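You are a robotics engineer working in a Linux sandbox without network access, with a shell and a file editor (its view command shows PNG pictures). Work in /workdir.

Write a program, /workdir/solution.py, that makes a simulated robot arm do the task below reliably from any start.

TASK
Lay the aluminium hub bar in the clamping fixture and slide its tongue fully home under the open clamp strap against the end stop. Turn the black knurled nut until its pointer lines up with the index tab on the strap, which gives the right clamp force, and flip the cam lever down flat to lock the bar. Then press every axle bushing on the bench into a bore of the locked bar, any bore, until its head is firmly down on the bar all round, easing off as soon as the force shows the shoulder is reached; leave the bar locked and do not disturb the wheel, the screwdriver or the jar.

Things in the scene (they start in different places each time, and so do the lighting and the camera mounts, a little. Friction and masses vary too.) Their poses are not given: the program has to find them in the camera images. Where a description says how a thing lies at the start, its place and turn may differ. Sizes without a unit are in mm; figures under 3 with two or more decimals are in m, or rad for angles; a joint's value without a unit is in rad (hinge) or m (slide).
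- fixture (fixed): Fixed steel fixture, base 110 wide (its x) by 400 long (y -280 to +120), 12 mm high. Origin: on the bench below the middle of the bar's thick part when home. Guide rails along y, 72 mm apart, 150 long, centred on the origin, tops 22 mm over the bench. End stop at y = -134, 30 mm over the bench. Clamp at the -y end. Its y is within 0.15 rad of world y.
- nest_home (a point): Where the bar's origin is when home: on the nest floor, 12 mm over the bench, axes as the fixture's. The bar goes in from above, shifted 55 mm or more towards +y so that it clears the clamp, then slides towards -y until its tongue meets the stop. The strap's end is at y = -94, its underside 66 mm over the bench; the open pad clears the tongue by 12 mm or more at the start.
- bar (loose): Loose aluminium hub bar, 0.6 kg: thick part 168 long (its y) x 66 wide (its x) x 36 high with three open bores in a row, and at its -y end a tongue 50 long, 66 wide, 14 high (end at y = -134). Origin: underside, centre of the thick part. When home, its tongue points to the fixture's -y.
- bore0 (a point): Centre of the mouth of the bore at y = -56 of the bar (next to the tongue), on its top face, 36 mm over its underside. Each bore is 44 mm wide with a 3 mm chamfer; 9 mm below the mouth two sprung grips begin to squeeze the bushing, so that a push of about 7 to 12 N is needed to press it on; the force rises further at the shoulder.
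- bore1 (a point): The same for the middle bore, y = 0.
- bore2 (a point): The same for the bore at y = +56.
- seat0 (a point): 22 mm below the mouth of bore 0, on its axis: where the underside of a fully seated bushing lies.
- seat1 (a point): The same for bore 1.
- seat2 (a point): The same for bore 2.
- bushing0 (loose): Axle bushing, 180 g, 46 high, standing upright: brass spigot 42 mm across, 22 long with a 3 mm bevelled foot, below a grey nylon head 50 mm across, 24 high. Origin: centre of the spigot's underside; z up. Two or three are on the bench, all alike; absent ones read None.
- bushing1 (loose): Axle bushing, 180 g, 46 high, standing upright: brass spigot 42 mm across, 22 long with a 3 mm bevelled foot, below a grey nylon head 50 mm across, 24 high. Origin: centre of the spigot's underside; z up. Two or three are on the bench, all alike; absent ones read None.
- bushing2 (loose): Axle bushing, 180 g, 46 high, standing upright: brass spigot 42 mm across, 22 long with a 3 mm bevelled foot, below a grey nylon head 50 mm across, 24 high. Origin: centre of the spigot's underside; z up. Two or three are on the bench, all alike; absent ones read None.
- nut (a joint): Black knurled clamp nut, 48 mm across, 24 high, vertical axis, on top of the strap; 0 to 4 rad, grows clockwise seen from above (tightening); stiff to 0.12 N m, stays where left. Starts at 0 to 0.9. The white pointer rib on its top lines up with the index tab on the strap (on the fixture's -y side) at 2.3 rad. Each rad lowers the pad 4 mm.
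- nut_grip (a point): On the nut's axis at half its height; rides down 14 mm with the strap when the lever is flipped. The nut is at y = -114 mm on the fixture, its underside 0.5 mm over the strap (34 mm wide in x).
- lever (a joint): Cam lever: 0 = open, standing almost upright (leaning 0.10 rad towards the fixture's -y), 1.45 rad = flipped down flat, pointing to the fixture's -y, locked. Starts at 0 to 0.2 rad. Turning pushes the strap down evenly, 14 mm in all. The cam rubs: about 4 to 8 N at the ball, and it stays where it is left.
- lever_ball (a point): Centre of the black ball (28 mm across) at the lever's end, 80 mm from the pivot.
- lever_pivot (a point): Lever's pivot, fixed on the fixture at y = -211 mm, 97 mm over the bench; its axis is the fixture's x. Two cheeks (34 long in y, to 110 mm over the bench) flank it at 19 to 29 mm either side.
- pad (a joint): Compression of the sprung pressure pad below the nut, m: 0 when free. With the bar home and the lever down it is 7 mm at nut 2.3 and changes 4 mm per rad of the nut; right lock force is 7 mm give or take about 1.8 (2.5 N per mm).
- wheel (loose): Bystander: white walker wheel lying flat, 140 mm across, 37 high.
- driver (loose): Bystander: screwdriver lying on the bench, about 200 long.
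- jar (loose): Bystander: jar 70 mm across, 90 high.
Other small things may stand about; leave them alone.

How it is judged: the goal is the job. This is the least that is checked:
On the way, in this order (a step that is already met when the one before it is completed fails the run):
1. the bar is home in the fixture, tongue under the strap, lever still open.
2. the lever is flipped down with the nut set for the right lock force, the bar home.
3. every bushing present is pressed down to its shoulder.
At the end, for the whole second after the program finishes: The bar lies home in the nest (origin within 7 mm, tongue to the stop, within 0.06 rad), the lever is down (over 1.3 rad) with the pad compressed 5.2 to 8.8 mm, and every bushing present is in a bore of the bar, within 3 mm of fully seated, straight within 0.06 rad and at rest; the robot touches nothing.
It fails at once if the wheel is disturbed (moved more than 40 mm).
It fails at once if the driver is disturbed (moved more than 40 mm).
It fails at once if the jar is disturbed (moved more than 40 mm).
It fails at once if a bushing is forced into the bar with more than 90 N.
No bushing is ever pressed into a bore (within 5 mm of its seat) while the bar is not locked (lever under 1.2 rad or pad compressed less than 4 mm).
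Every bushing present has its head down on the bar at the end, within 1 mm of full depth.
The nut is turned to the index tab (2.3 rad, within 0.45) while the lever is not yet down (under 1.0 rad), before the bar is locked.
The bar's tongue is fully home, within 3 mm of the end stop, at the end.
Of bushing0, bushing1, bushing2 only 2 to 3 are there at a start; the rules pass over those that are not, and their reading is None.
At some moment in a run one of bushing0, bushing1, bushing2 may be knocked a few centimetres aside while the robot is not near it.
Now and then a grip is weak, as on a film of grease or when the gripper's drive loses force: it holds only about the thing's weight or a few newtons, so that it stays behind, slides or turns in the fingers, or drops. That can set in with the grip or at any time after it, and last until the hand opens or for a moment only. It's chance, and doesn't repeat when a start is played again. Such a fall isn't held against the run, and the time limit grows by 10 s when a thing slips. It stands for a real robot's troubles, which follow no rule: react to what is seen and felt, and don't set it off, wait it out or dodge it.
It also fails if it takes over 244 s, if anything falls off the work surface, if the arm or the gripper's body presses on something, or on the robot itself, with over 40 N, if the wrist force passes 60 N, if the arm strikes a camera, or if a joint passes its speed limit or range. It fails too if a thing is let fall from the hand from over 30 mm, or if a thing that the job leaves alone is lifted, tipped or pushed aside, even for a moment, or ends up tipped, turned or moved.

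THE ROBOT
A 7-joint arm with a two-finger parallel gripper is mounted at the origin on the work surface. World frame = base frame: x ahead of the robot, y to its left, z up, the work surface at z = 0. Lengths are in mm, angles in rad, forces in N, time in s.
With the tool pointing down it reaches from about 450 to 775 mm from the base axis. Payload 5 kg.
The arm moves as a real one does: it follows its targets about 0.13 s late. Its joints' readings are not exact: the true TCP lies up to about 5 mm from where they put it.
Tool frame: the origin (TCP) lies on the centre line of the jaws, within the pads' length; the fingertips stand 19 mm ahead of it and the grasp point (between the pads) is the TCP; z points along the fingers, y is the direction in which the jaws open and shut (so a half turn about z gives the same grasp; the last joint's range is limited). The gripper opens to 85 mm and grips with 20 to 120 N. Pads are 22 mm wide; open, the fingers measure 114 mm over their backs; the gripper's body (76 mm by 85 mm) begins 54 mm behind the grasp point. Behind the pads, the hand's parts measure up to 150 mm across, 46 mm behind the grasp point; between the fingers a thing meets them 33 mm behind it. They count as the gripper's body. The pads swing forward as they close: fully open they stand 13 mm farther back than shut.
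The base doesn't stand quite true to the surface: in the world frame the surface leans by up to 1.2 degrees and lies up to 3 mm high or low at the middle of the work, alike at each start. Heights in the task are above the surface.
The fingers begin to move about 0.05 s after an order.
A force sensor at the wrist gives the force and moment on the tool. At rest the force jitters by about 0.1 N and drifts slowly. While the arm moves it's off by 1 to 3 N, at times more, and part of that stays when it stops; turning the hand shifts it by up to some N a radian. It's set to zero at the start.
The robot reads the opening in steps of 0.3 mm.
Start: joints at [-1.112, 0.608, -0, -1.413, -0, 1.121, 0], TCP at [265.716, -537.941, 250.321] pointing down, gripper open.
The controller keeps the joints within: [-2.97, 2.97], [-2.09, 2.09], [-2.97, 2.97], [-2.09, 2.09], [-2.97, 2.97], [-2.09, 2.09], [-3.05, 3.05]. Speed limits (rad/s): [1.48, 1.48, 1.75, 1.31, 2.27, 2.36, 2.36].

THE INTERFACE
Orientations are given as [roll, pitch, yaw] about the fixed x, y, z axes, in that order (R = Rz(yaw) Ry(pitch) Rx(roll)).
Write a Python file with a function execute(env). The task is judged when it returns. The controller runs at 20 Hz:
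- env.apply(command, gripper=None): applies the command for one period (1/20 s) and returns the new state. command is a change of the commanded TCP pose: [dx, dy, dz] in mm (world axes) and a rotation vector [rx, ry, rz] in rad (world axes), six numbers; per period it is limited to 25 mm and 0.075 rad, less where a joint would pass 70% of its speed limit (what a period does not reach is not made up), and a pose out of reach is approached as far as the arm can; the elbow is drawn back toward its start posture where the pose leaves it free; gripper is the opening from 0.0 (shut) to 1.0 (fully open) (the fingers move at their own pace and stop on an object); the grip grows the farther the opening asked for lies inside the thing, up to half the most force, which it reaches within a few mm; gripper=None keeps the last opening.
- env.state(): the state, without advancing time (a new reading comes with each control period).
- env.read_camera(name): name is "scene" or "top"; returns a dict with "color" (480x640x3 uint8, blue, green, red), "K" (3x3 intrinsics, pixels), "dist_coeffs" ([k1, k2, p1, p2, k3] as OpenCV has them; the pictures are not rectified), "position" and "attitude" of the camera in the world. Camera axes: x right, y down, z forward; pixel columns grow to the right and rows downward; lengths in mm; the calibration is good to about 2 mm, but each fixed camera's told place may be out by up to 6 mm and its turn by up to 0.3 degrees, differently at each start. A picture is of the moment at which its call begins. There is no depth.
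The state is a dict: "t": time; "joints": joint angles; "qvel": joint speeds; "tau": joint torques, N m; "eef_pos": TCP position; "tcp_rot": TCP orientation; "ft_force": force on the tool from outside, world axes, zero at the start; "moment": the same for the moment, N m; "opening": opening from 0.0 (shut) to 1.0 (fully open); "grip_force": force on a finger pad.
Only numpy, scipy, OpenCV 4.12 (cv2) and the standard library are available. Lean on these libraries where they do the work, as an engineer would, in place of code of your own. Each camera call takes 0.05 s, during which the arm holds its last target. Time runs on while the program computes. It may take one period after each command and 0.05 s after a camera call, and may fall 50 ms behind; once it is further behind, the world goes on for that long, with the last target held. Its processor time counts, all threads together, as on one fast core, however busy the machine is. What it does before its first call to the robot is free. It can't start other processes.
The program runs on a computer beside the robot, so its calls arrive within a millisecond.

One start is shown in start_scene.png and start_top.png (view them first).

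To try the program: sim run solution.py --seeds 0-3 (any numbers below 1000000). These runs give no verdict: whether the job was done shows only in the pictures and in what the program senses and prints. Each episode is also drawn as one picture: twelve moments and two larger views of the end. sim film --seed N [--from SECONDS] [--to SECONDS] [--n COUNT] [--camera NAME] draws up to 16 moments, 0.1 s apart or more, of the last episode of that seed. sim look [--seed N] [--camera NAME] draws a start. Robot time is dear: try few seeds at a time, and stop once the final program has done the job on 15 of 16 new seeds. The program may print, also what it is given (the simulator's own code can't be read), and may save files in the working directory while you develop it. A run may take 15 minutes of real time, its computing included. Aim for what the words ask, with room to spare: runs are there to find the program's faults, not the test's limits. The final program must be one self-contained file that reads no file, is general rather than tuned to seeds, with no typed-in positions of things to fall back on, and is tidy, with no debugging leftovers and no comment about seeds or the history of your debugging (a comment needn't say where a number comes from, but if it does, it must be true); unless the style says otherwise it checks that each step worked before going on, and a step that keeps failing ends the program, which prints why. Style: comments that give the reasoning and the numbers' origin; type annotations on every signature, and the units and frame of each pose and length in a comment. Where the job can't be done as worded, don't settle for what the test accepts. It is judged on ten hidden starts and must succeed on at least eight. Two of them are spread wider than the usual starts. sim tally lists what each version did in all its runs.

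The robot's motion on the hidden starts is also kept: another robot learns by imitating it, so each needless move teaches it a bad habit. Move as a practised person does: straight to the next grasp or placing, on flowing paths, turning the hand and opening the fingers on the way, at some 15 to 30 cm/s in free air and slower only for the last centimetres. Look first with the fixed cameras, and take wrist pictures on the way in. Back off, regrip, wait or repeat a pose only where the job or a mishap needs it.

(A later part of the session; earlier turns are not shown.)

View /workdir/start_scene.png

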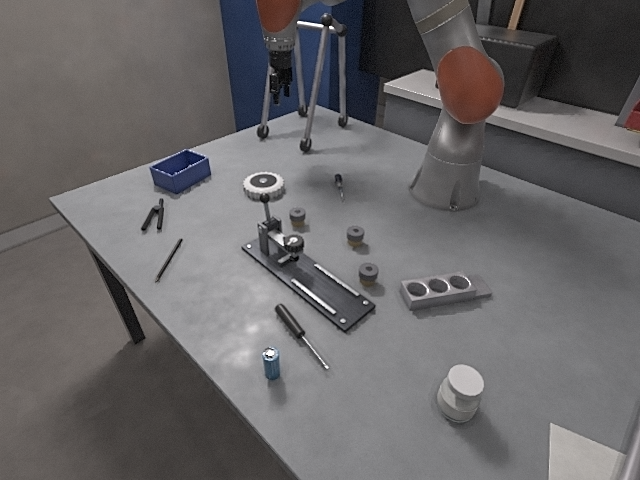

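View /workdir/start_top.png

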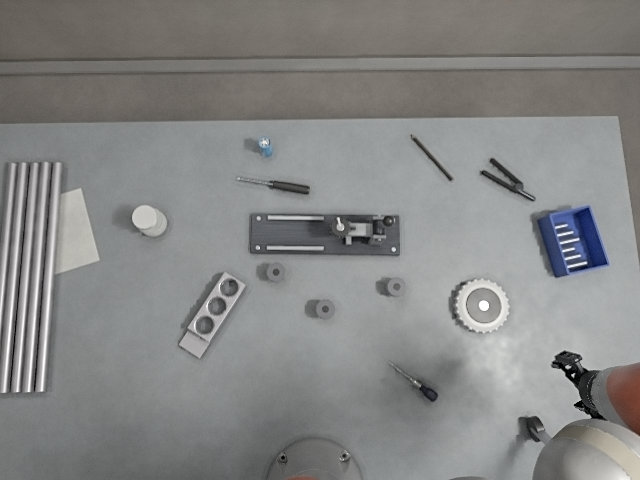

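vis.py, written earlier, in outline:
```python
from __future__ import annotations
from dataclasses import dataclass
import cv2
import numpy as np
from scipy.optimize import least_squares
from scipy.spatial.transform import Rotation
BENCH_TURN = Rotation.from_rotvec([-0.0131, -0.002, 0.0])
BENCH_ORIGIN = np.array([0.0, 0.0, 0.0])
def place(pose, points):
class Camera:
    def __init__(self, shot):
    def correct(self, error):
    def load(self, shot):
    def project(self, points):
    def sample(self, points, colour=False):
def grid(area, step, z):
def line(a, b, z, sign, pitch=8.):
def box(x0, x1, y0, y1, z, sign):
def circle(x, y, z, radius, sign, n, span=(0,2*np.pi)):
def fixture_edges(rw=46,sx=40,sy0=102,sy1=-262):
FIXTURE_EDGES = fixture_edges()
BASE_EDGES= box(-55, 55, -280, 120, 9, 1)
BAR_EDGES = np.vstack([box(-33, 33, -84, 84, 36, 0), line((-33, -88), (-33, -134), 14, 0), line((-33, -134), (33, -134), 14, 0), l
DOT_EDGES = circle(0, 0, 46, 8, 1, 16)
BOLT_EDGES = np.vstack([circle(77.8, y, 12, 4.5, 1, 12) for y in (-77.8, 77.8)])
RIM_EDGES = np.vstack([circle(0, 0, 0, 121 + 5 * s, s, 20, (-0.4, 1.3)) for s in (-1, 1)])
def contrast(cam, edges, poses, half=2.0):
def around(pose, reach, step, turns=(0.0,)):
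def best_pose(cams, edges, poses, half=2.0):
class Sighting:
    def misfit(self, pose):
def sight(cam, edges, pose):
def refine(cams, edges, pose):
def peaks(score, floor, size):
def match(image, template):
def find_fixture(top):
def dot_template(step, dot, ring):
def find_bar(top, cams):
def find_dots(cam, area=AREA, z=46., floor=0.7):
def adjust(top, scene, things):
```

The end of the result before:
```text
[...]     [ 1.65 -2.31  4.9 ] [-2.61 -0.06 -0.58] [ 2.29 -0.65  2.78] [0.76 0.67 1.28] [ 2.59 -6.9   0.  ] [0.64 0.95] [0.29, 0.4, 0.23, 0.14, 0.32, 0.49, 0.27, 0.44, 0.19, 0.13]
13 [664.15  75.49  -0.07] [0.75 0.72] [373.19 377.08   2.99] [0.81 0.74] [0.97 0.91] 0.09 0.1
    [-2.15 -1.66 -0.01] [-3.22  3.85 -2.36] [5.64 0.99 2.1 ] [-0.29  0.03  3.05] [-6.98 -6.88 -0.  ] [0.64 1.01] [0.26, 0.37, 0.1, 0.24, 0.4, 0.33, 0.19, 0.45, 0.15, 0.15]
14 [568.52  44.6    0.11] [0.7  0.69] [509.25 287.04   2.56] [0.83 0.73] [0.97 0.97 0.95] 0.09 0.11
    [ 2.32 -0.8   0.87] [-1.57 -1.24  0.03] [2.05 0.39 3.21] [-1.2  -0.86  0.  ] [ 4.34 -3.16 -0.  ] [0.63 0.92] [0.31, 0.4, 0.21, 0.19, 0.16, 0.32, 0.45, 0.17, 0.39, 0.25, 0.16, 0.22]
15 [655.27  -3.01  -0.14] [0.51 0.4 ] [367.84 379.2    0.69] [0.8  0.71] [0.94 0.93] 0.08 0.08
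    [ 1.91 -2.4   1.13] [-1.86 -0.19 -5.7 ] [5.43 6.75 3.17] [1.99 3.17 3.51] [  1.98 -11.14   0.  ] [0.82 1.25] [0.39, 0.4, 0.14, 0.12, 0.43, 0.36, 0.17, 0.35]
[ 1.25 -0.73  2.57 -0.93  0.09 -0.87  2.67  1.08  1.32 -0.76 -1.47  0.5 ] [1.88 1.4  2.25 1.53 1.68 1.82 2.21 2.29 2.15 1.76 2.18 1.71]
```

```bash
cd /workdir; cat > t2.py <<'E'
from vis import *
import pickle,vl
np.set_printoptions(precision=2,suppress=True,linewidth=200)
O=pickle.load(open('data/adj.pkl','rb'))
def avg(ci,G): return np.mean([o[ci].sample(place(o[2][12:15],G.reshape(-1,3)).reshape(G.shape)) for o in O],0)
rows=[]
for z in (90,96,102,108):
    G=grid((-40,40,-165,-75),.2,z);r=[]
    for ci in (0,1):
        im=cv2.cvtColor(np.clip(avg(ci,G)*1.4,0,255).astype(np.uint8),cv2.COLOR_GRAY2BGR);cv2.circle(im,(255,200),120,(0,0,255));cv2.line(im,(0,200),(255,200),(0,255,0));r.append(im)
    rows.append(np.vstack(r))
A=np.hstack(rows)
Z,Y=np.meshgrid(np.arange(130,40,-.2),np.arange(-165,-74.9,.2),indexing='ij');G=np.stack([0*Z,Y,Z],-1)
im=cv2.cvtColor(np.clip(avg(1,G)*1.6,0,255).astype(np.uint8),cv2.COLOR_GRAY2BGR);im[::50,::3]=(0,0,255);im[::3,25::50]=(0,0,255)
B=np.zeros((im.shape[0],A.shape[1],3),np.uint8);B[:,:im.shape[1]]=im
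F=np.clip(avg(0,grid((-70,70,-300,140),1/3,16)),0,255).astype(np.uint8);B[:F.shape[0],470:470+F.shape[1]]=F[...,None]
cv2.imwrite('pics/z1.png',np.vstack([A,B]))
for ci in (0,1):
  for x in (-40,40):
    for y in (102,-262):
        r=[]
        for o in O:
            f=o[2][12:15];c=place(f,[x,y,0]);p=refine([o[ci]],circle(0,0,14,6.5,-1,16),np.r_[c[:2],0]);r.append(place([0,0,-f[2]],np.r_[p[:2]-f[:2],0]))
        print(ci,np.median(r,0),np.std(r,0))
  G=grid((-65,65,-60,60),.25,22);p=np.gradient(avg(ci,G).mean(1));a=abs(p);print([G[i,0,0] for i in range(1,len(p)-1) if a[i]>a[i-1] and a[i]>a[i+1] and a[i]>1.5])
r=[];r2=[]
for i in range(16):
    d=vl.load(i);top=Camera(d['top'][0]);sc=Camera(d['scene'][0])
    p,s=best_pose([top],BOLT_EDGES,around(np.zeros(3),24,1.5))
    r.append(np.r_[np.ravel([refine([top],circle(0,0,12,4.5,1,12),p+[77.8,y,0])[:2] for y in (-77.8,77.8)]),s])
    p,s=best_pose([O[i][1]],RIM_EDGES,around(np.zeros(3),24,1.5));r2.append(np.r_[p,s,best_pose([sc],RIM_EDGES,around(np.zeros(3),24,1.5))[0]])
r=np.array(r);print(np.c_[r,r2],r.mean(0),(r[:,3]-r[:,1]).std(),(r[:,2]-r[:,0]).std(),np.mean(r2,0))
E
python3 t2.py
```

View /workdir/pics/z1.png

```text
0 [-39.91 101.71   0.  ] [0.42 0.31 0.  ]
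0 [ -40.04 -261.78    0.  ] [0.33 1.06 0.  ]
0 [ 40.35 101.59   0.  ] [0.5 0.5 0. ]
0 [  39.93 -261.93    0.  ] [1.25 1.09 0.  ]
[np.float64(-58.25), np.float64(-51.0), np.float64(-46.75), np.float64(-35.5), np.float64(-31.0), np.float64(31.0), np.float64(35.25), np.float64(47.0), np.float64(51.75)]
1 [-41.72 101.09   0.  ] [0.44 0.68 0.  ]
1 [ -40.62 -261.33    0.  ] [2.99 2.93 0.  ]
1 [ 38.41 100.87   0.  ] [0.44 0.6  0.  ]
1 [  39.   -262.44    0.  ] [0.78 0.52 0.  ]
[np.float64(-45.0), np.float64(-35.25), np.float64(35.5), np.float64(46.5), np.float64(61.0)]
[[ 81.17 -73.68  81.15  79.51   0.85  -3.     1.5    0.     0.51 -21.    -3.     0.  ]
 [ 71.05 -68.13  70.07  83.89   0.81  -3.     0.     0.     0.46  -1.5   -4.5    0.  ]
 [ 81.19 -75.59  80.06  77.58   0.87   0.    -1.5    0.     0.48   0.     6.     0.  ]
 [ 77.62 -80.72  76.72  72.5    0.84   1.5   -1.5    0.     0.51   0.     0.     0.  ]
 [ 76.6  -70.8   77.74  81.31   0.82  -3.    -3.     0.     0.37 -19.5  -10.5    0.  ]
 [ 76.91 -74.68  76.81  77.95   0.83  -1.5   -1.5    0.     0.54 -10.5  -10.5    0.  ]
 [ 75.39 -78.18  76.05  74.46   0.83   0.    -3.     0.     0.44   0.    -6.     0.  ]
 [ 80.19 -78.26  79.05  74.3    0.85   0.    -3.     0.     0.42 -12.    -1.5    0.  ]
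 [ 75.22 -81.12  75.33  72.21   0.87  -3.     0.     0.     0.45   0.    -1.5    0.  ]
 [ 84.65 -72.83  83.95  80.11   0.82  -1.5    0.     0.     0.51  -4.5    3.     0.  ]
 [ 78.46 -72.84  77.05  79.83   0.8   -3.     3.     0.     0.51  -4.5   10.5    0.  ]
 [ 70.52 -78.11  69.95  74.99   0.84  -4.5   -1.5    0.     0.45 -10.5   -7.5    0.  ]
 [ 77.68 -70.35  76.76  81.93   0.81  -1.5   -1.5    0.     0.46   1.5    1.5    0.  ]
 [ 85.94 -71.44  84.97  81.63   0.84  -1.5    0.     0.     0.51  -6.     4.5    0.  ]
 [ 74.06 -73.45  73.5   79.19   0.87   0.    -1.5    0.     0.46   1.5    0.     0.  ]
 [ 76.27 -73.76  74.93  79.44   0.83  -1.5    1.5    0.     0.49   1.5    1.5    0.  ]] [ 77.68 -74.62  77.13  78.18   0.84] 0.4022698823926675 0.7029081039063035 [-1.59 -0.75  0.    0.47 -5.34 -1.12  0.  ]
```

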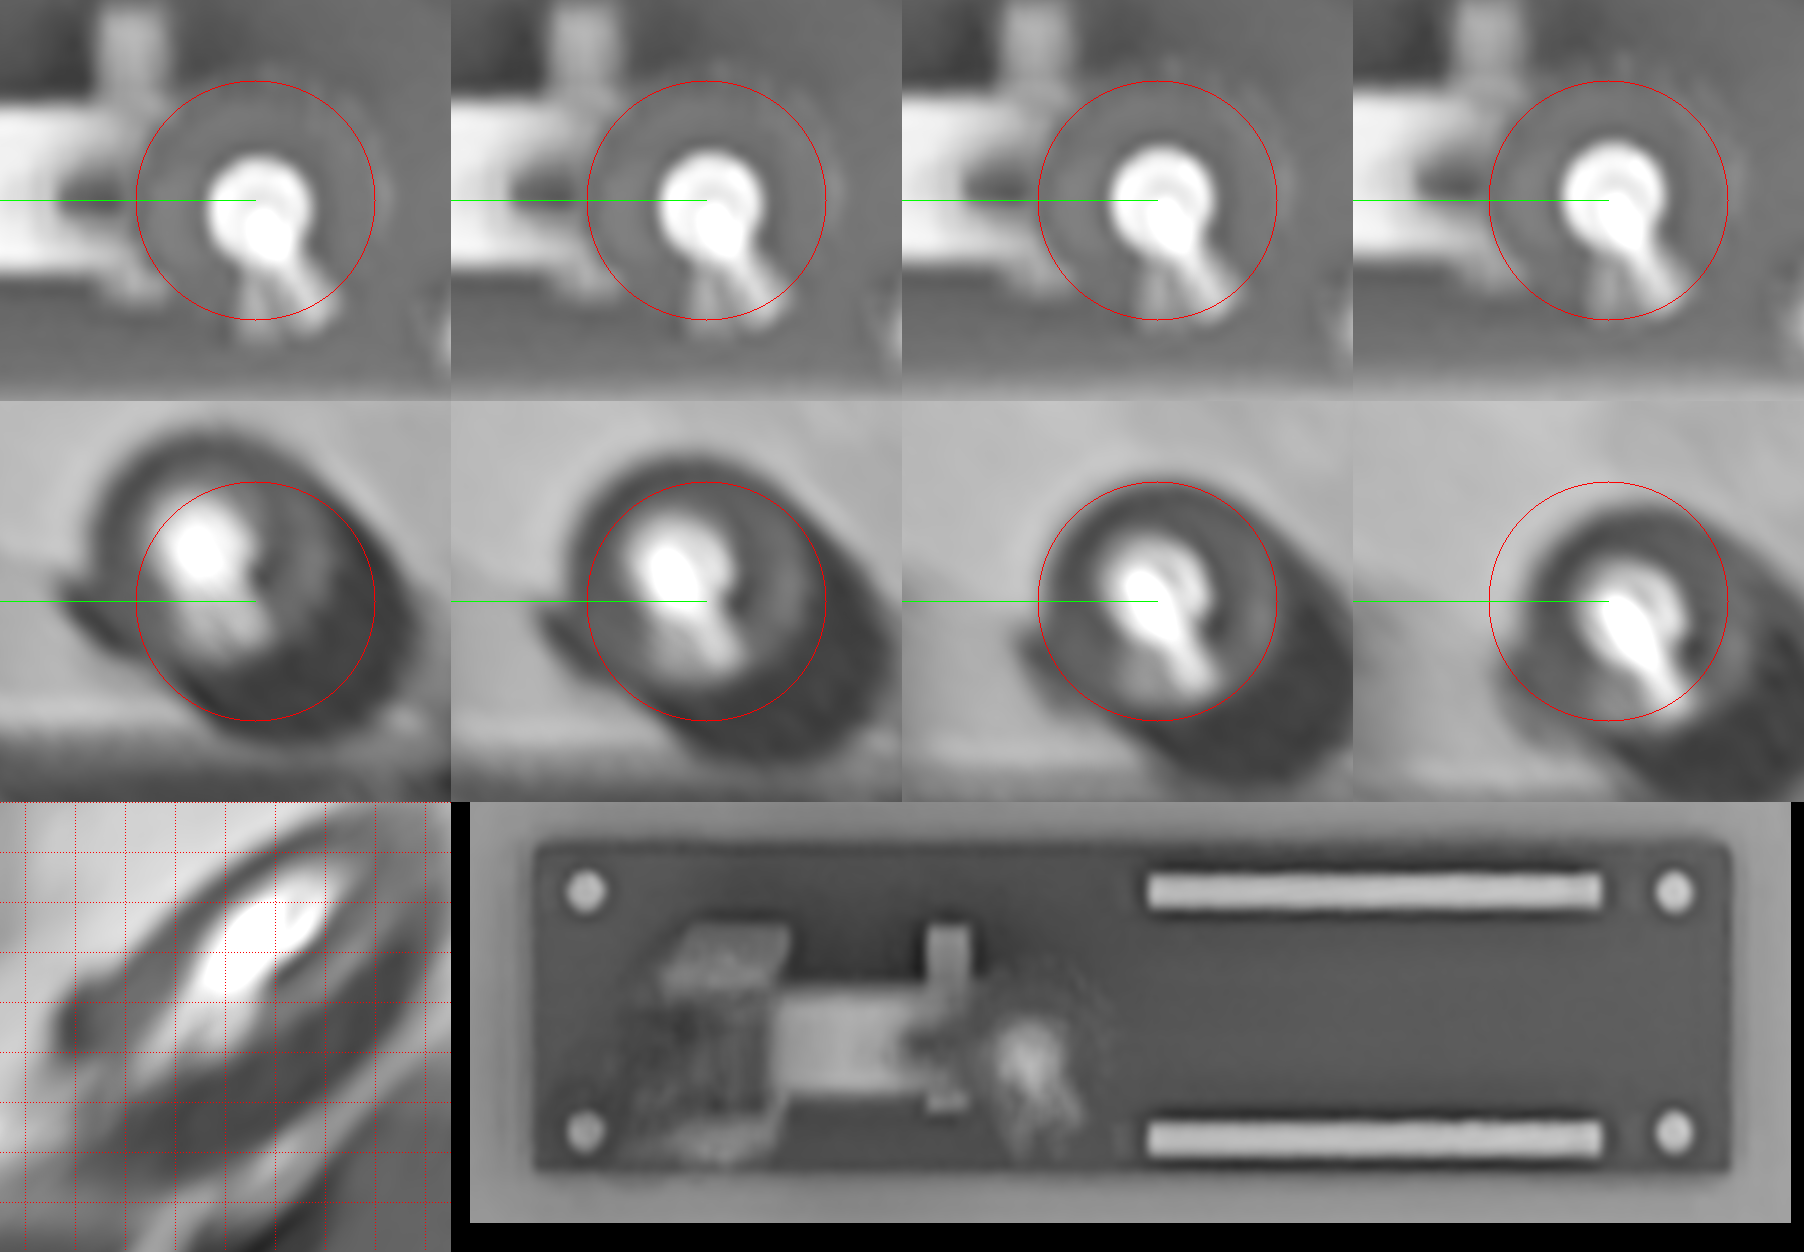

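```bash
cd /workdir; cat > solution.py <<'E'
"""Clamp the hub bar in its fixture and press the axle bushings into it.

Units are mm, rad, N and s throughout.  Unless a comment says otherwise, every
point and pose is in the bench frame: the world frame tilted so that the bench
top is z = 0.  A pose is [x, y, z, yaw].  A hand pose is the TCP's, with the
fingers pointing down and yaw giving the direction in which the jaws open.
"""
from __future__ import annotations

from typing import Callable, NamedTuple, Protocol, Sequence

import cv2
import numpy as np
from numpy.typing import ArrayLike
from scipy.ndimage import uniform_filter1d
from scipy.optimize import least_squares
from scipy.spatial.transform import Rotation

Array = np.ndarray

# ---------------------------------------------------------------- the cell

BENCH_TURN = Rotation.from_rotvec([-0.0131, -0.002, 0.0])
WORK_AREA = (200.0, 900.0, -550.0, 700.0)
PERIOD = 0.05

NEST_FLOOR, RAIL_TOP = 12.0, 22.0
BAR_WIDTH, BAR_HEIGHT = 66.0, 36.0
BORE_Y = (-56.0, 0.0, 56.0)
BORE_DEPTH = 22.0
HEAD_WIDTH, BUSHING_HEIGHT = 50.0, 46.0
NUT_Y, NUT_WIDTH, NUT_SET = -114.0, 48.0, 2.3
PIVOT_Y, PIVOT_Z, LEVER_LENGTH, BALL_RADIUS = -211.0, 97.0, 80.0, 14.0
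LEVER_LEAN, LEVER_DOWN = 0.10, 1.45
NUT_TOP = 102.5
FULL_OPENING, PAD_HALF_WIDTH = 85.0, 11.0
UP = np.array([0.0, 0.0, 1.0, 0.0])


class Env(Protocol):
    def apply(self, command: Array, gripper: float | None = None) -> dict: ...
    def state(self) -> dict: ...
    def read_camera(self, name: str) -> dict: ...


class Mishap(Exception):
    """A step did not work; the message says what was seen or felt."""


def wrap(angle: ArrayLike, period: float = 2 * np.pi) -> Array:
    return (angle + period / 2) % period - period / 2


def place(pose: ArrayLike, points: ArrayLike) -> Array:
    pose, points = np.asarray(pose, float), np.asarray(points, float)
    x, y, z, yaw = (pose[..., i, None] if points.ndim > 1 else pose[..., i] for i in range(4))
    cos, sin = np.cos(yaw), np.sin(yaw)
    px, py, pz = points[..., 0], points[..., 1], points[..., 2]
    return np.stack([x + cos * px - sin * py, y + sin * px + cos * py, z + pz], -1)


def compose(frame: Array, pose: ArrayLike) -> Array:
    return np.r_[place(frame, pose[:3]), frame[3] + pose[3]]


def relative(frame: Array, pose: Array) -> Array:
    return np.r_[place([0, 0, 0, -frame[3]], (pose - frame)[:3]), wrap(pose[3] - frame[3])]


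def heading(yaw: float) -> Array:
    return np.array([np.cos(yaw), np.sin(yaw), 0.0, 0.0])


def grid(area: Sequence[float], step: float, z: float) -> Array:
    x, y = np.meshgrid(np.arange(area[0], area[1] + 1e-6, step),
                       np.arange(area[2], area[3] + 1e-6, step), indexing="ij")
    return np.stack([x, y, np.full_like(x, z)], -1)


class Camera:
    def __init__(self, env: Env, name: str) -> None:
        self.env, self.name = env, name
        shot = self.look()
        self.focal, self.centre, self.k1 = shot["K"][0, 0], shot["K"][:2, 2], shot["dist_coeffs"][0]
        self.told_place = BENCH_TURN.inv().apply(np.array(shot["position"]))
        self.told_turn = (BENCH_TURN.inv() * Rotation.from_euler("xyz", shot["attitude"])).as_matrix()
        self.correct(np.zeros(6))

    def look(self) -> dict:
        shot = self.env.read_camera(self.name)
        self.colour = shot["color"].astype(np.float32)
        self.grey = cv2.cvtColor(self.colour, cv2.COLOR_BGR2GRAY)
        return shot

    def correct(self, error: Array) -> None:
        self.place = self.told_place + error[:3]
        self.turn = cv2.Rodrigues(np.array(error[3:]))[0] @ self.told_turn

    def project(self, points: Array) -> Array:
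        ray = (points - self.place) @ self.turn
        flat = ray[..., :2] / ray[..., 2:]
        return flat * (self.focal * (1 + self.k1 * (flat[..., :1] ** 2 + flat[..., 1:] ** 2))) + self.centre

    def sample(self, points: Array, colour: bool = False) -> Array:
        return cv2.remap(self.colour if colour else self.grey, self.project(points).astype(np.float32),
                         None, cv2.INTER_CUBIC, borderMode=cv2.BORDER_REPLICATE)


def line(a: ArrayLike, b: ArrayLike, z: float, sign: int) -> Array:
    a, b = np.array(a, float), np.array(b, float)
    length = np.linalg.norm(b - a)
    count, along = max(1, int(length / 8)), (b - a) / length
    return np.array([[*(a + (b - a) * (i + 0.5) / count), z, along[1], -along[0], 0, sign] for i in range(count)])


def box(x0: float, x1: float, y0: float, y1: float, z: float, sign: int) -> Array:
    corners = [(x0, y0), (x1, y0), (x1, y1), (x0, y1)]
    return np.vstack([line(corners[i - 1], corners[i], z, sign) for i in range(4)])


def circle(centre: ArrayLike, radius: float, sign: int, count: int,
           span: tuple[float, float] = (0.0, 2 * np.pi)) -> Array:
    outward = np.array([heading(a)[:3] for a in np.linspace(*span, count, endpoint=False)])
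    return np.c_[centre + radius * outward, outward, np.full(count, sign)]


FIXTURE_EDGES = np.vstack([box(36, 46, -75, 75, RAIL_TOP, -1), box(-46, -36, -75, 75, RAIL_TOP, -1)]
                          + [circle((x, y, 15.3), 6.5, -1, 10) for x in (-40, 40) for y in (102, -262)])
BASE_EDGES = box(-55, 55, -280, 120, 9, 1)
BAR_EDGES = np.vstack([box(-33, 33, -84, 84, BAR_HEIGHT, 0), line((-33, -88), (-33, -134), 14, 0),
                       line((-33, -134), (33, -134), 14, 0), line((33, -134), (33, -88), 14, 0)]
                      + [circle((0, y, BAR_HEIGHT), 23.5, 1, 20) for y in BORE_Y])
DOT_EDGES = circle((0, 0, BUSHING_HEIGHT), 8, 1, 16)
BOLT_EDGES = np.vstack([circle((77.0, y, 12), 4.5, 1, 12) for y in (-76.4, 76.4)])
RIM_EDGES = np.vstack([circle((0, 0, 0), 119.5 + 5 * side, side, 20, (-0.4, 1.3)) for side in (-1, 1)])


def contrast(cam: Camera, edges: Array, poses: Array, gap: float = 2.0) -> Array:
    step = (cam.sample(place(poses, edges[:, :3] + gap * edges[:, 3:6]))
            - cam.sample(place(poses, edges[:, :3] - gap * edges[:, 3:6])))
    step = np.where(edges[:, 6] == 0, np.abs(step), step * edges[:, 6])
    return (step / (np.abs(step) + 15.0)).mean(-1)


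def around(pose: Array, reach: float, step: float, turns: ArrayLike = 0.0, lifts: ArrayLike = 0.0) -> Array:
    shifts = np.arange(-reach, reach + 1e-6, step)
    return pose + np.stack(np.meshgrid(shifts, shifts, lifts, turns), -1).reshape(-1, 4)


def best_pose(cam: Camera, edges: Array, poses: Array, gap: float = 2.0) -> tuple[Array, float]:
    score = contrast(cam, edges, poses, gap)
    return poses[score.argmax()], float(score.max())


class Sighting(NamedTuple):
    cam: Camera
    points: Array
    pixels: Array
    normals: Array

    def misfit(self, pose: Array) -> Array:
        return ((self.cam.project(place(pose, self.points)) - self.pixels) * self.normals).sum(-1)


def sight(cam: Camera, edges: Array, pose: Array, weight: float = 1.0) -> Sighting:
    points, across = place(pose, edges[:, :3]), place([0, 0, 0, pose[3]], edges[:, 3:6])
    offsets = np.arange(-5.0, 5.01, 0.25)
    profile = cam.sample(points[:, None] + offsets[:, None] * across[:, None])
    step = profile[:, 12:] - profile[:, :-12]
    step = np.where(edges[:, 6:] == 0, np.abs(step), step * edges[:, 6:])
    peak = step.argmax(1)
    trust = weight * (peak > 0) * (peak < step.shape[1] - 1) * np.clip((step.max(1) - 3) / 15, 0, 1)
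    found = points + offsets[peak + 6, None] * across
    pixels = cam.project(found)
    tangent = cam.project(found + np.cross(UP[:3], across)) - pixels
    normals = tangent[:, ::-1] * [1, -1] / np.linalg.norm(tangent, axis=1, keepdims=True)
    return Sighting(cam, edges[:, :3], pixels, normals * trust[:, None])


def refine(cam: Camera, edges: Array, pose: Array) -> Array:
    seen = sight(cam, edges, pose)
    shift = least_squares(lambda d: np.r_[seen.misfit(pose + np.insert(d, 2, 0)), 0.01 * d], np.zeros(3),
                          loss="soft_l1", f_scale=0.3, x_scale=[1, 1, 0.01], max_nfev=8).x
    return pose + np.insert(shift, 2, 0)


def match(image: Array, template: Array) -> Array:
    a, b = template.shape[0] // 2, template.shape[1] // 2
    return np.pad(cv2.matchTemplate(image, template.astype(np.float32), cv2.TM_CCOEFF_NORMED), ((a, a), (b, b)))


def dark_discs(cam: Camera, plane: Array, radius: float, border: float, floor: float) -> Array:
    distance = np.linalg.norm(grid((-border, border) * 2, plane[1, 0, 0] - plane[0, 0, 0], 0.0), axis=-1)
    score = match(cam.sample(plane), np.clip((distance - radius) / 4 + 0.5, 0, 1))
    peaks = (score == cv2.dilate(score, np.ones((11, 11)))) & (score > floor)
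    return plane[peaks][np.argsort(-score[peaks])]


def find_fixture(top: Camera) -> Array:
    plane, patch = grid(WORK_AREA, 5.0, 18.0), grid((-100, 100, -220, 220), 5.0, 0.0)
    image, guesses = top.sample(plane), []
    for yaw in np.arange(-0.25, 0.26, 0.05):
        x, y, _ = np.moveaxis(place([0, -80, 0, -yaw], patch), -1, 0)
        rails = (abs(abs(x) - 41) < 5) & (abs(y) < 75)
        score = match(image, rails | (abs(x) > 55) | (abs(y + 80) > 200))
        middle = np.r_[plane.reshape(-1, 3)[score.argmax(), :2], 0, yaw]
        guesses.append(around(compose(middle, [0, 80, 0, 0]), 6, 3, [-0.017, 0, 0.017]))
    edges = np.vstack([FIXTURE_EDGES, BASE_EDGES])
    pose, _ = best_pose(top, edges, np.vstack(guesses), 3.0)
    pose, score = best_pose(top, FIXTURE_EDGES, around(pose, 9, 1.5, [-0.01, 0, 0.01]))
    if score < 0.3:
        raise Mishap("the fixture is not to be seen")
    return refine(top, FIXTURE_EDGES, pose)


def find_bar(top: Camera) -> Array:
    bores = dark_discs(top, grid(WORK_AREA, 3.0, BAR_HEIGHT), 23, 27, 0.2)[:15]
    guesses = np.array([[x, y, 0, yaw] for x, y, _ in bores for yaw in np.arange(0, 2 * np.pi, np.pi / 45)])
    pose, _ = best_pose(top, BAR_EDGES, guesses, 3.0)
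    turns = np.arange(-0.06, 0.061, 0.02)
    pose, score = best_pose(top, BAR_EDGES, around(pose, 4.5, 1.5, np.r_[turns, turns + np.pi]))
    if score < 0.45:
        raise Mishap("the bar is not to be seen")
    return refine(top, BAR_EDGES, pose)


def find_bushings(cam: Camera, area: Sequence[float], z: float = 0.0, floor: float = 0.84) -> list[Array]:
    dots = dark_discs(cam, grid(area, 2.0, z + BUSHING_HEIGHT), 8, 16, floor)
    return [refine(cam, DOT_EDGES, np.array([x, y, z, 0.0])) for x, y, _ in dots]


def find_clutter(top: Camera, fixture: Array, bar: Array) -> Array:
    return np.zeros((0, 4))


def read_nut(cam: Camera, fixture: Array) -> tuple[float, float]:
    angles = np.arange(-0.3, 4.0, 0.02)
    poses = np.array([compose(fixture, [0, NUT_Y, NUT_TOP + 2, NUT_SET - a - np.pi / 2]) for a in angles])
    left, rib, right = (cam.sample(place(poses, [[r, side, 0] for r in range(12, 21)])).mean(1)
                        for side in (-5.5, 0.0, 5.5))
    ridge = uniform_filter1d(rib - (left + right) / 2, 9)
    return float(angles[ridge.argmax()]), float(ridge.max())


def align_cameras(top: Camera, scene: Camera, things: list[tuple[Array, Array, float]]) -> list[Array]:
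    start = np.array([pose for _, pose, _ in things] + [np.zeros(4)])
    spread = np.tile([3, 3, 3, 0.0025, 0.0025, 0.0025], 2)
    scale = np.r_[spread, np.tile([3, 3, 0.01], len(things))]
    seen = [(i, sight(top, *thing)) for i, thing in enumerate(things)]

    def add(index: int, cam: Camera, edges: Array, guesses: Array, weight: float) -> None:
        pose, score = best_pose(cam, edges, guesses)
        if score > 0.25:
            seen.append((index, sight(cam, edges, pose, weight)))

    def unpack(x: Array) -> Array:
        top.correct(x[:6])
        scene.correct(x[6:12])
        return start + np.insert(np.r_[x[12:], 0, 0, 0].reshape(-1, 3), 2, 0, axis=1)

    def misfit(x: Array) -> Array:
        poses = unpack(x)
        error = np.concatenate([s.misfit(poses[i]) for i, s in seen]) / 0.4
        return np.r_[error / (1 + error ** 2) ** 0.25, x[:12] / spread, x[14::3]]

    add(0, scene, FIXTURE_EDGES, around(start[0], 30, 2), 1.0)
    add(-1, top, BOLT_EDGES, around(start[-1], 18, 1.5), 1.0)
    add(-1, scene, RIM_EDGES, around(start[-1], 30, 1.5), 0.4)
    fit = least_squares(misfit, np.zeros(len(scale)), x_scale=4 * scale, max_nfev=8).x
    for i, pose in enumerate(unpack(fit)[1:-1], 1):
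        add(i, scene, things[i][0], around(pose, 4, 1), things[i][2])
    return list(unpack(least_squares(misfit, fit, x_scale=scale, max_nfev=8).x)[:-1])


def tip_lead(opening: float) -> float:
    return float(np.interp(opening, [0, 30, 51, 66, 85], [19.0, 18.3, 15.9, 12.3, 6.0]))


def reading_error(point: Array) -> Array:
    reach = np.hypot(point[0], point[1])
    return np.array([0.0, 0.0, 1.07 + 0.0052 * reach])


def joint_angles(path: Array) -> Array:
    reach, rise = np.hypot(path[:, 0], path[:, 1]), path[:, 2] + 280.0 - 360.0
    elbow = np.arccos(np.clip((reach ** 2 + rise ** 2 - 420.0 ** 2 - 400.0 ** 2) / (2 * 420.0 * 400.0), -1, 1))
    shoulder = np.arctan2(reach, rise) - np.arctan2(400 * np.sin(elbow), 420 + 400 * np.cos(elbow))
    base = np.arctan2(path[:, 1], path[:, 0])
    return np.c_[base, shoulder, elbow, shoulder + elbow, base - path[:, 3], path[:, 3]]


JOINT_SPEEDS = 0.62 * np.array([1.48, 1.48, 1.31, 2.36, 2.36, 2.3])
TURN_RADIUS = 60.0


def timed_path(corners: Array, speed: float, end_speed: float = 0.0, rounding: float = 36.0) -> Array:
    scale = np.array([1, 1, 1, TURN_RADIUS])
    lengths = np.r_[0, np.cumsum(np.linalg.norm(np.diff(corners, axis=0) * scale, axis=1) + 1e-6)]
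    along = np.linspace(0, lengths[-1], max(int(lengths[-1]), 8))
    path = np.stack([np.interp(along, lengths, c) for c in corners.T], 1)
    half = min(int(rounding / 2), len(path) - 1)
    path = uniform_filter1d(np.pad(path, ((half, half), (0, 0)), "reflect", reflect_type="odd"),
                            2 * half + 1, axis=0)[half:half + len(path)]
    tangent = np.gradient(path * scale, axis=0)
    step = np.linalg.norm(tangent, axis=1) + 1e-9
    bend = np.linalg.norm(np.gradient(tangent / step[:, None], axis=0), axis=1) / step
    joint_time = (np.abs(np.gradient(joint_angles(path), axis=0)) / JOINT_SPEEDS).max(1)
    acceleration = 900.0
    pace = np.minimum(speed, np.minimum(np.sqrt(acceleration / (bend + 1e-9)), step / (joint_time + 1e-12)))
    pace[0], pace[-1] = 5.0, max(end_speed, 5.0)
    gain = 2 * acceleration * np.cumsum(step)
    pace = np.sqrt(np.minimum(np.minimum.accumulate(pace ** 2 - gain) + gain,
                              np.minimum.accumulate((pace ** 2 + gain)[::-1])[::-1] - gain))
    times = np.r_[0, np.cumsum((step[1:] + step[:-1]) / (pace[1:] + pace[:-1]))]
    ticks = np.linspace(0, times[-1], int(np.ceil(times[-1] / PERIOD)) + 1)[1:]
    return np.stack([np.interp(ticks, times, c) for c in path.T], 1)


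class Arm:
    def __init__(self, env: Env) -> None:
        self.env = env
        self.offset = np.zeros(3)
        self.bias = np.zeros(6)
        self.order = FULL_OPENING
        state = env.state()
        self.sent_place = np.array(state["eef_pos"])
        self.sent_turn = Rotation.from_euler("xyz", state["tcp_rot"])
        self.target = np.r_[0, 0, 0, state["tcp_rot"][2] + np.pi / 2]
        self.sense(state)
        self.target = self.pose.copy()

    def sense(self, state: dict) -> None:
        point = BENCH_TURN.inv().apply(np.array(state["eef_pos"]))
        yaw = self.target[3] + wrap(state["tcp_rot"][2] + np.pi / 2 - self.target[3])
        self.pose = np.r_[point - reading_error(point) - self.offset, yaw]
        self.wrench = np.r_[state["ft_force"], state["moment"]]
        self.opening = state["opening"] * FULL_OPENING
        self.grip_force = state["grip_force"]

    @property
    def force(self) -> Array:
        return np.r_[(self.wrench - self.bias)[:3], 0.0]

    def tare(self) -> None:
        self.bias = self.wrench.copy()

    def step(self, pose: Array) -> None:
        point = BENCH_TURN.apply(pose[:3] + reading_error(pose) + self.offset)
        turn = BENCH_TURN * Rotation.from_euler("xyz", [np.pi, 0, pose[3] - np.pi / 2])
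        command = np.r_[point - self.sent_place, (turn * self.sent_turn.inv()).as_rotvec()]
        self.sent_place, self.sent_turn, self.target = point, turn, np.array(pose)
        self.sense(self.env.apply(command, self.order / FULL_OPENING))

    def move(self, corners: Sequence[Array], speed: float = 280.0, end_speed: float = 0.0,
             watch: Callable[[], bool] = lambda: False) -> bool:
        for pose in timed_path(np.vstack([self.target, *corners]), speed, end_speed):
            self.step(pose)
            if watch():
                return True
        return False

    def settle(self, within: float = 0.5) -> None:
        for _ in range(10):
            if np.linalg.norm((self.pose - self.target)[:3]) < within:
                return
            self.step(self.target)

    def give(self, gain: float = 0.02, slack: float = 1.0) -> Array:
        side = self.force * [1, 1, 0, 0]
        size = np.linalg.norm(side)
        return side / (size + 1e-9) * np.clip(gain * (size - slack), 0, 0.6)

    def feel(self, direction: Array, distance: float, speed: float, force: float) -> bool:
        for _ in range(int(distance / (speed * PERIOD))):
            self.step(self.target + direction * speed * PERIOD)
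            if -self.force @ direction > force:
                self.step(self.pose - 0.3 * direction)
                return True
        return False

    def grip(self, width: float, squeeze: float = 8.0, centre: bool = False) -> None:
        self.order = width - squeeze
        for _ in range(20):
            before = self.opening
            self.step(self.target + self.give() * centre)
            if abs(self.opening - before) < 0.2 and (self.grip_force > 1 or self.opening < width):
                break
        if abs(self.opening - width) > 4:
            raise Mishap(f"the fingers closed to {self.opening:.0f} mm on a thing {width:.0f} mm wide")

    def release(self, opening: float) -> None:
        self.order, held = opening, self.opening
        for _ in range(12):
            self.step(self.target)
            if self.opening > min(held + 6, opening - 1):
                break

    def nearest_yaw(self, pose: Array, turn: float = 0.0) -> Array:
        middle = np.arctan2(pose[1], pose[0]) + np.pi / 2
        yaws = self.target[3] + wrap(pose[3] - self.target[3], np.pi) + np.pi * np.array([0, -1, 1])
        cost = abs(yaws - self.target[3]) + 100 * ((abs(yaws - middle) > 2.85) | (abs(yaws + turn - np.pi / 2) > 2.5))
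        return np.r_[pose[:3], yaws[cost.argmin()]]


# discs: x, y, z, radius
FIXTURE_DISCS = np.array([[0, y, RAIL_TOP, 60] for y in range(-250, 101, 50)]
                         + [[0, y, 106, 28] for y in (-114, -150, -180)] + [[0, PIVOT_Y, 115, 36]], float)
LEVER_UP_DISCS = np.array([[0, -225, 192, 24.0]])
LEVER_DOWN_DISCS = np.array([[0, y, 114, 16.0] for y in (-250, -270, -291)])
BAR_DISCS = np.array([[0, y, 0, 40.0] for y in (-110, -70, -30, 15, 60)])
BUSHING_DISCS = np.array([[0, 0, 0, 25.0]])


def discs_at(pose: Array, discs: Array) -> Array:
    return np.c_[place(pose, discs[:, :3]), discs[:, 3]]


def hand_discs(opening: float) -> Array:
    half = opening / 2
    return np.array([[side * x, 0, z, radius] for side in (-1, 1) for x, z, radius in
                     ((half + 4, -tip_lead(opening), 13), (half + 14, 15, 17), (57, 35, 20), (10, 54, 42))], float)


def lowest_height(poses: Array, load: Array, obstacles: Array, margin: float) -> Array:
    centres = place(poses, load[:, :3])[:, :, None, :2]
    near = np.linalg.norm(centres - obstacles[:, :2], axis=-1) < load[:, 3:] + obstacles[:, 3] + margin
    return (np.where(near, obstacles[:, 2], 0.0) - load[:, 2:3]).max((1, 2))


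def route(start: Array, end: Array, load: Array, obstacles: Array, headroom: float = 18.0) -> Array:
    share = np.linspace(0, 1, 25)[:, None]
    side = heading(np.arctan2(*(end - start)[1::-1]) + np.pi / 2)
    options = []
    for bulge in np.array([0, -0.1, 0.1, -0.2, 0.2, -0.3, 0.3]) * np.linalg.norm((end - start)[:2]):
        path = start + share * (end - start) + 4 * share * (1 - share) * bulge * side
        floor = np.maximum(path[:, 2], lowest_height(path, load, obstacles, 5.0 + 0 * bulge) + headroom)
        i, j, k = np.ogrid[:25, :25, :25]
        chord = floor[i] + (floor[k] - floor[i]) * (j - i) / np.maximum(k - i, 1)
        path[:, 2] = np.where((i <= j) & (j <= k), chord, 0).max((0, 2))
        folded = np.maximum(joint_angles(path)[:, 2] - 2.03, 0).sum()
        length = np.linalg.norm(np.diff(np.vstack([start, path, end])[:, :3], axis=0), axis=1).sum()
        options.append((length + path[:, 2].max() + 1e4 * folded, path))
    return min(options, key=lambda option: option[0])[1]


class Job:
    def __init__(self, env: Env) -> None:
        self.top, self.scene = Camera(env, "top"), Camera(env, "scene")
        things = [(FIXTURE_EDGES, find_fixture(self.top), 1.0), (BAR_EDGES, find_bar(self.top), 0.5)]
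        things += [(DOT_EDGES, pose, 1.0) for pose in find_bushings(self.top, WORK_AREA)[:3]]
        self.fixture, self.bar, *self.bushings = align_cameras(self.top, self.scene, things)
        self.nut, _ = read_nut(self.top, self.fixture)
        self.clutter = find_clutter(self.top, self.fixture, self.bar)
        self.locked = False
        self.seated: list[Array] = []
        self.arm = Arm(env)
        print("DBG", self.fixture, self.bar, self.bushings, read_nut(self.top, self.fixture), read_nut(self.scene, self.fixture))

    def obstacles(self, with_bar: bool = True) -> Array:
        parts = [self.clutter, discs_at(self.fixture, FIXTURE_DISCS),
                 discs_at(self.fixture, LEVER_DOWN_DISCS if self.locked else LEVER_UP_DISCS)]
        parts += [discs_at(pose + BUSHING_HEIGHT * UP, BUSHING_DISCS) for pose in self.bushings + self.seated]
        return np.vstack(parts + [discs_at(self.bar + BAR_HEIGHT * UP, BAR_DISCS)] * with_bar)

    def reach(self, goal: Array, opening: float, rise: float = 40.0) -> None:
        arm = self.arm
        arm.order = opening
        arm.move([*route(arm.target + rise * UP, goal + 42 * UP, hand_discs(opening), self.obstacles()), goal])
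        arm.settle(1.0)

    def lay_bar(self) -> None:
        arm = self.arm
        grip = np.array([0, -18.0, 15 + tip_lead(BAR_WIDTH), 0])
        turn = wrap(self.fixture[3] - self.bar[3])
        pick = arm.nearest_yaw(compose(self.bar, grip), turn)
        self.reach(pick, FULL_OPENING, 0.0)
        arm.tare()
        arm.grip(BAR_WIDTH)
        home = np.r_[place(self.fixture, grip[:3] + [0, 0, NEST_FLOOR]), pick[3] + turn]
        back = heading(self.fixture[3] + np.pi / 2)
        entry = home + 60 * back
        load = np.vstack([hand_discs(BAR_WIDTH), discs_at(relative(pick, self.bar), BAR_DISCS)])
        arm.move([*route(pick + 40 * UP, entry + 40 * UP, load, self.obstacles(False)), entry + 14 * UP], 250, 12)
        arm.settle(1.0)
        print("DBG carried", arm.wrench - arm.bias, arm.opening, arm.grip_force)
        self.scene.look()
        arm.tare()
        hit = arm.feel(-UP, 18, 12, 3)
        print("DBG floor", hit, arm.pose - entry)
        arm.step(arm.target + 0.4 * UP)
        arm.move([arm.target - 54 * back], 100, 10)
        hit = arm.feel(-back, 14, 8, 6)
        print("DBG stop", hit, relative(self.fixture, arm.pose) - relative(self.fixture, home))
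        arm.release(78)
        self.bar = compose(self.fixture, [0, 0, NEST_FLOOR, 0])

    def set_nut(self) -> None:
        arm = self.arm
        turn = self.nut - NUT_SET
        start = arm.nearest_yaw(compose(self.fixture, [0, NUT_Y, 92.5 + tip_lead(NUT_WIDTH), -turn / 2]), 0)
        self.reach(start, 68)
        arm.tare()
        arm.grip(NUT_WIDTH, 3, True)
        for pose in timed_path(np.array([start, start + [0, 0, 0, turn]]), 80):
            arm.step(np.r_[(arm.target + arm.give())[:3], pose[3]])
        for _ in range(3):
            arm.step(arm.target + arm.give())
        print("DBG nut", relative(self.fixture, arm.pose) - relative(self.fixture, start))
        arm.release(62)

    def flip_lever(self) -> None:
        arm = self.arm
        yaw = arm.nearest_yaw(self.fixture)[3] - self.fixture[3]

        def pushing(angle: float) -> Array:
            lean = angle + LEVER_LEAN
            radius = LEVER_LENGTH + np.interp(angle, [1.0, 1.4], [0, 5])
            y = PIVOT_Y - radius * np.sin(lean) + BALL_RADIUS * np.cos(lean) + PAD_HALF_WIDTH
            z = PIVOT_Z + radius * np.cos(lean) + BALL_RADIUS * np.sin(lean) + tip_lead(0)
            return compose(self.fixture, [0, y, z, yaw])

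        def shut() -> bool:
            if arm.pose[2] > NUT_TOP + 25:
                arm.order = 0.0
            return False

        arm.move([arm.target + 40 * UP, pushing(-0.1)], watch=shut)
        arm.settle(2)
        self.scene.look()
        print("DBG pointer", read_nut(self.scene, self.fixture), arm.opening)
        p, s = best_pose(self.scene, BAR_EDGES, around(self.bar, 6, 1.5))
        print("DBG bar seen", relative(self.fixture, refine(self.scene, BAR_EDGES, p)), s)
        arm.tare()
        arm.move([pushing(a) for a in np.linspace(-0.1, 1.38, 30)], 90, 10)
        hit = arm.feel(-UP, 9, 10, 14)
        print("DBG lever", hit, arm.pose - pushing(LEVER_DOWN))
        self.locked = True

    def press_bushing(self) -> None:
        arm = self.arm
        self.bushings.sort(key=lambda b: -b[1])
        bushing = self.bushings.pop()
        seat = compose(self.bar, [0, BORE_Y[len(self.seated)], BAR_HEIGHT - BORE_DEPTH, 0])
        height = 27 + tip_lead(HEAD_WIDTH)
        goal = arm.nearest_yaw(seat + height * UP)
        turns = np.linspace(-np.pi / 2, np.pi / 2, 31)
        picks = np.array([[*bushing[:2], height, goal[3] + t] for t in turns])
        cost = abs(turns) + sum(2 * (lowest_height(picks, hand_discs(66), self.obstacles(), m) > height - 3) for m in (0, 4, 8, 12))
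        pick = picks[cost.argmin()]
        self.reach(pick, 66, 40)
        arm.tare()
        arm.grip(HEAD_WIDTH)
        load = np.vstack([hand_discs(HEAD_WIDTH), discs_at(-height * UP, BUSHING_DISCS)])
        arm.move([*route(pick + 30 * UP, goal + 45 * UP, load, self.obstacles()), goal + 26 * UP], 250, 12)
        arm.settle(1.0)
        self.scene.look()
        arm.tare()
        while arm.pose[2] > goal[2] - 3 and arm.force[2] < 22:
            speed = 15 if arm.target[2] > goal[2] + 1 else 4
            arm.step(arm.target + arm.give() - speed * PERIOD * UP)
        print("DBG pressed", relative(goal, arm.pose), arm.force)
        arm.step(arm.pose + 0.2 * UP)
        arm.release(66)
        self.seated.append(seat)


def execute(env: Env) -> None:
    cv2.setNumThreads(1)
    job = Job(env)
    job.lay_bar()
    job.set_nut()
    job.flip_lever()
    while job.bushings:
        job.press_bushing()
    job.arm.move([job.arm.target + 70 * UP])
E
cat > dev.py <<'E'
import sys, types, pickle, builtins, numpy as np
np.set_printoptions(precision=2,suppress=True,linewidth=200)
S=types.ModuleType('sol'); sys.modules['sol']=S
exec(compile(open('solution.py').read(),'solution.py','exec'),S.__dict__)
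class W:
    def __init__(s,e): s.e=e; s.log=[]; s.shots=[]; s.t=0
    def state(s): return s.e.state()
    def apply(s,c,gripper=None):
        st=s.e.apply(c,gripper); s.t=st['t']; s.st=st; return st
    def read_camera(s,n):
        r=s.e.read_camera(n); s.shots.append((s.t,n,r)); return r
def execute(env):
    w=W(env); S.print=lambda *a: builtins.print(f'{w.t:5.2f}',*a)
    o=S.Arm.step
    def step(a,p):
        o(a,p); f=sys._getframe(1)
        w.log.append(dict(t=w.t,target=a.target.copy(),pose=a.pose.copy(),w=a.wrench-a.bias,raw=a.wrench.copy(),op=a.opening,gf=a.grip_force,q=w.st['joints'],fn=f.f_back.f_code.co_name+'/'+f.f_code.co_name))
    S.Arm.step=step
    oi=S.Job.__init__
    def init(j,e): oi(j,e); w.job=j
    S.Job.__init__=init
    exec(open('hook.py').read(),dict(S=S,w=w,np=np))
    try: S.execute(w)
    finally:
        j=w.job
        pickle.dump(dict(log=w.log,shots=w.shots,fixture=j.fixture,cams={c.name:(c.place,c.turn) for c in (j.top,j.scene)}),open('data/run.pkl','wb'))
E
: > hook.py
cat > r.sh <<'E'
for s in "$@"; do sim run dev.py --seeds $s | grep -v -e '^1 run' -e printed; mv data/run.pkl data/run$s.pkl; done
E
cat > lg.py <<'E'
import sys,pickle,numpy as np,solution as S
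np.set_printoptions(precision=2,suppress=True,linewidth=200,formatter={'float':'{:7.2f}'.format})
d=pickle.load(open(f'data/run{sys.argv[1]}.pkl','rb'));f=d['fixture']
for l in d['log'][::int(sys.argv[4]) if len(sys.argv)>4 else 1]:
    if float(sys.argv[2])<=l['t']<=float(sys.argv[3]): print(f"{l['t']:5.2f}",S.relative(f,l['pose']),S.place([0,0,0,-f[3]],l['w'].reshape(2,3)).ravel(),f"{l['op']:.1f} {l['gf']:.0f}",l['fn'])
E
sh r.sh 2
```

```text
seed 2: ran (36.6 s, 0.25 s of it while the program computed)
  peaks (forces smoothed over 0.04 s; joint_speed as a share of its limit): {'wrist_N': 34.88, 'joint_speed': 0.61}
     0.00 DBG [614.44 106.18   0.    -0.12] [508.16 324.4    0.     1.38] [array([ 505.97, -226.82,    0.  ,   -0.  ]), array([447.21, 162.8 ,   0.  ,   0.  ]), array([479.49, -31.28,   0.  ,   0.  ])] (0.32000000000000056, 176.32598876953125) (0.3600000000000006, 168.68008422851562)
     6.95 DBG carried [-0.45 -0.94 -9.05 -0.04 -0.   -0.  ] 64.44274004683841 68.26268434524536
     8.25 DBG floor True [-0.22 -0.06  0.34 -0.  ]
     9.60 DBG stop True [-0.56  2.44  1.19  0.  ]
    13.40 DBG nut [-3.03  2.81  0.71 -1.96]
    14.80 DBG pointer (2.4800000000000026, 165.666259765625) 0.0
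    14.80 DBG bar seen [ 0.54  1.58 12.   -0.  ] 0.7592517947771029
    17.20 DBG lever True [ 0.44  1.08 -1.21 -0.  ]
    23.20 DBG pressed [-0.18  0.12  0.46  0.  ] [-6.41  0.27 26.16  0.  ]
    28.95 DBG pressed [-0.26  0.29  0.45  0.  ] [-6.05 -0.35 24.72  0.  ]
    34.55 DBG pressed [-0.22  0.51  0.38  0.  ] [-6.16 -0.07 25.84  0.  ]
seed 2 drawn, picture: /workdir/pics/film_20_2.png
```

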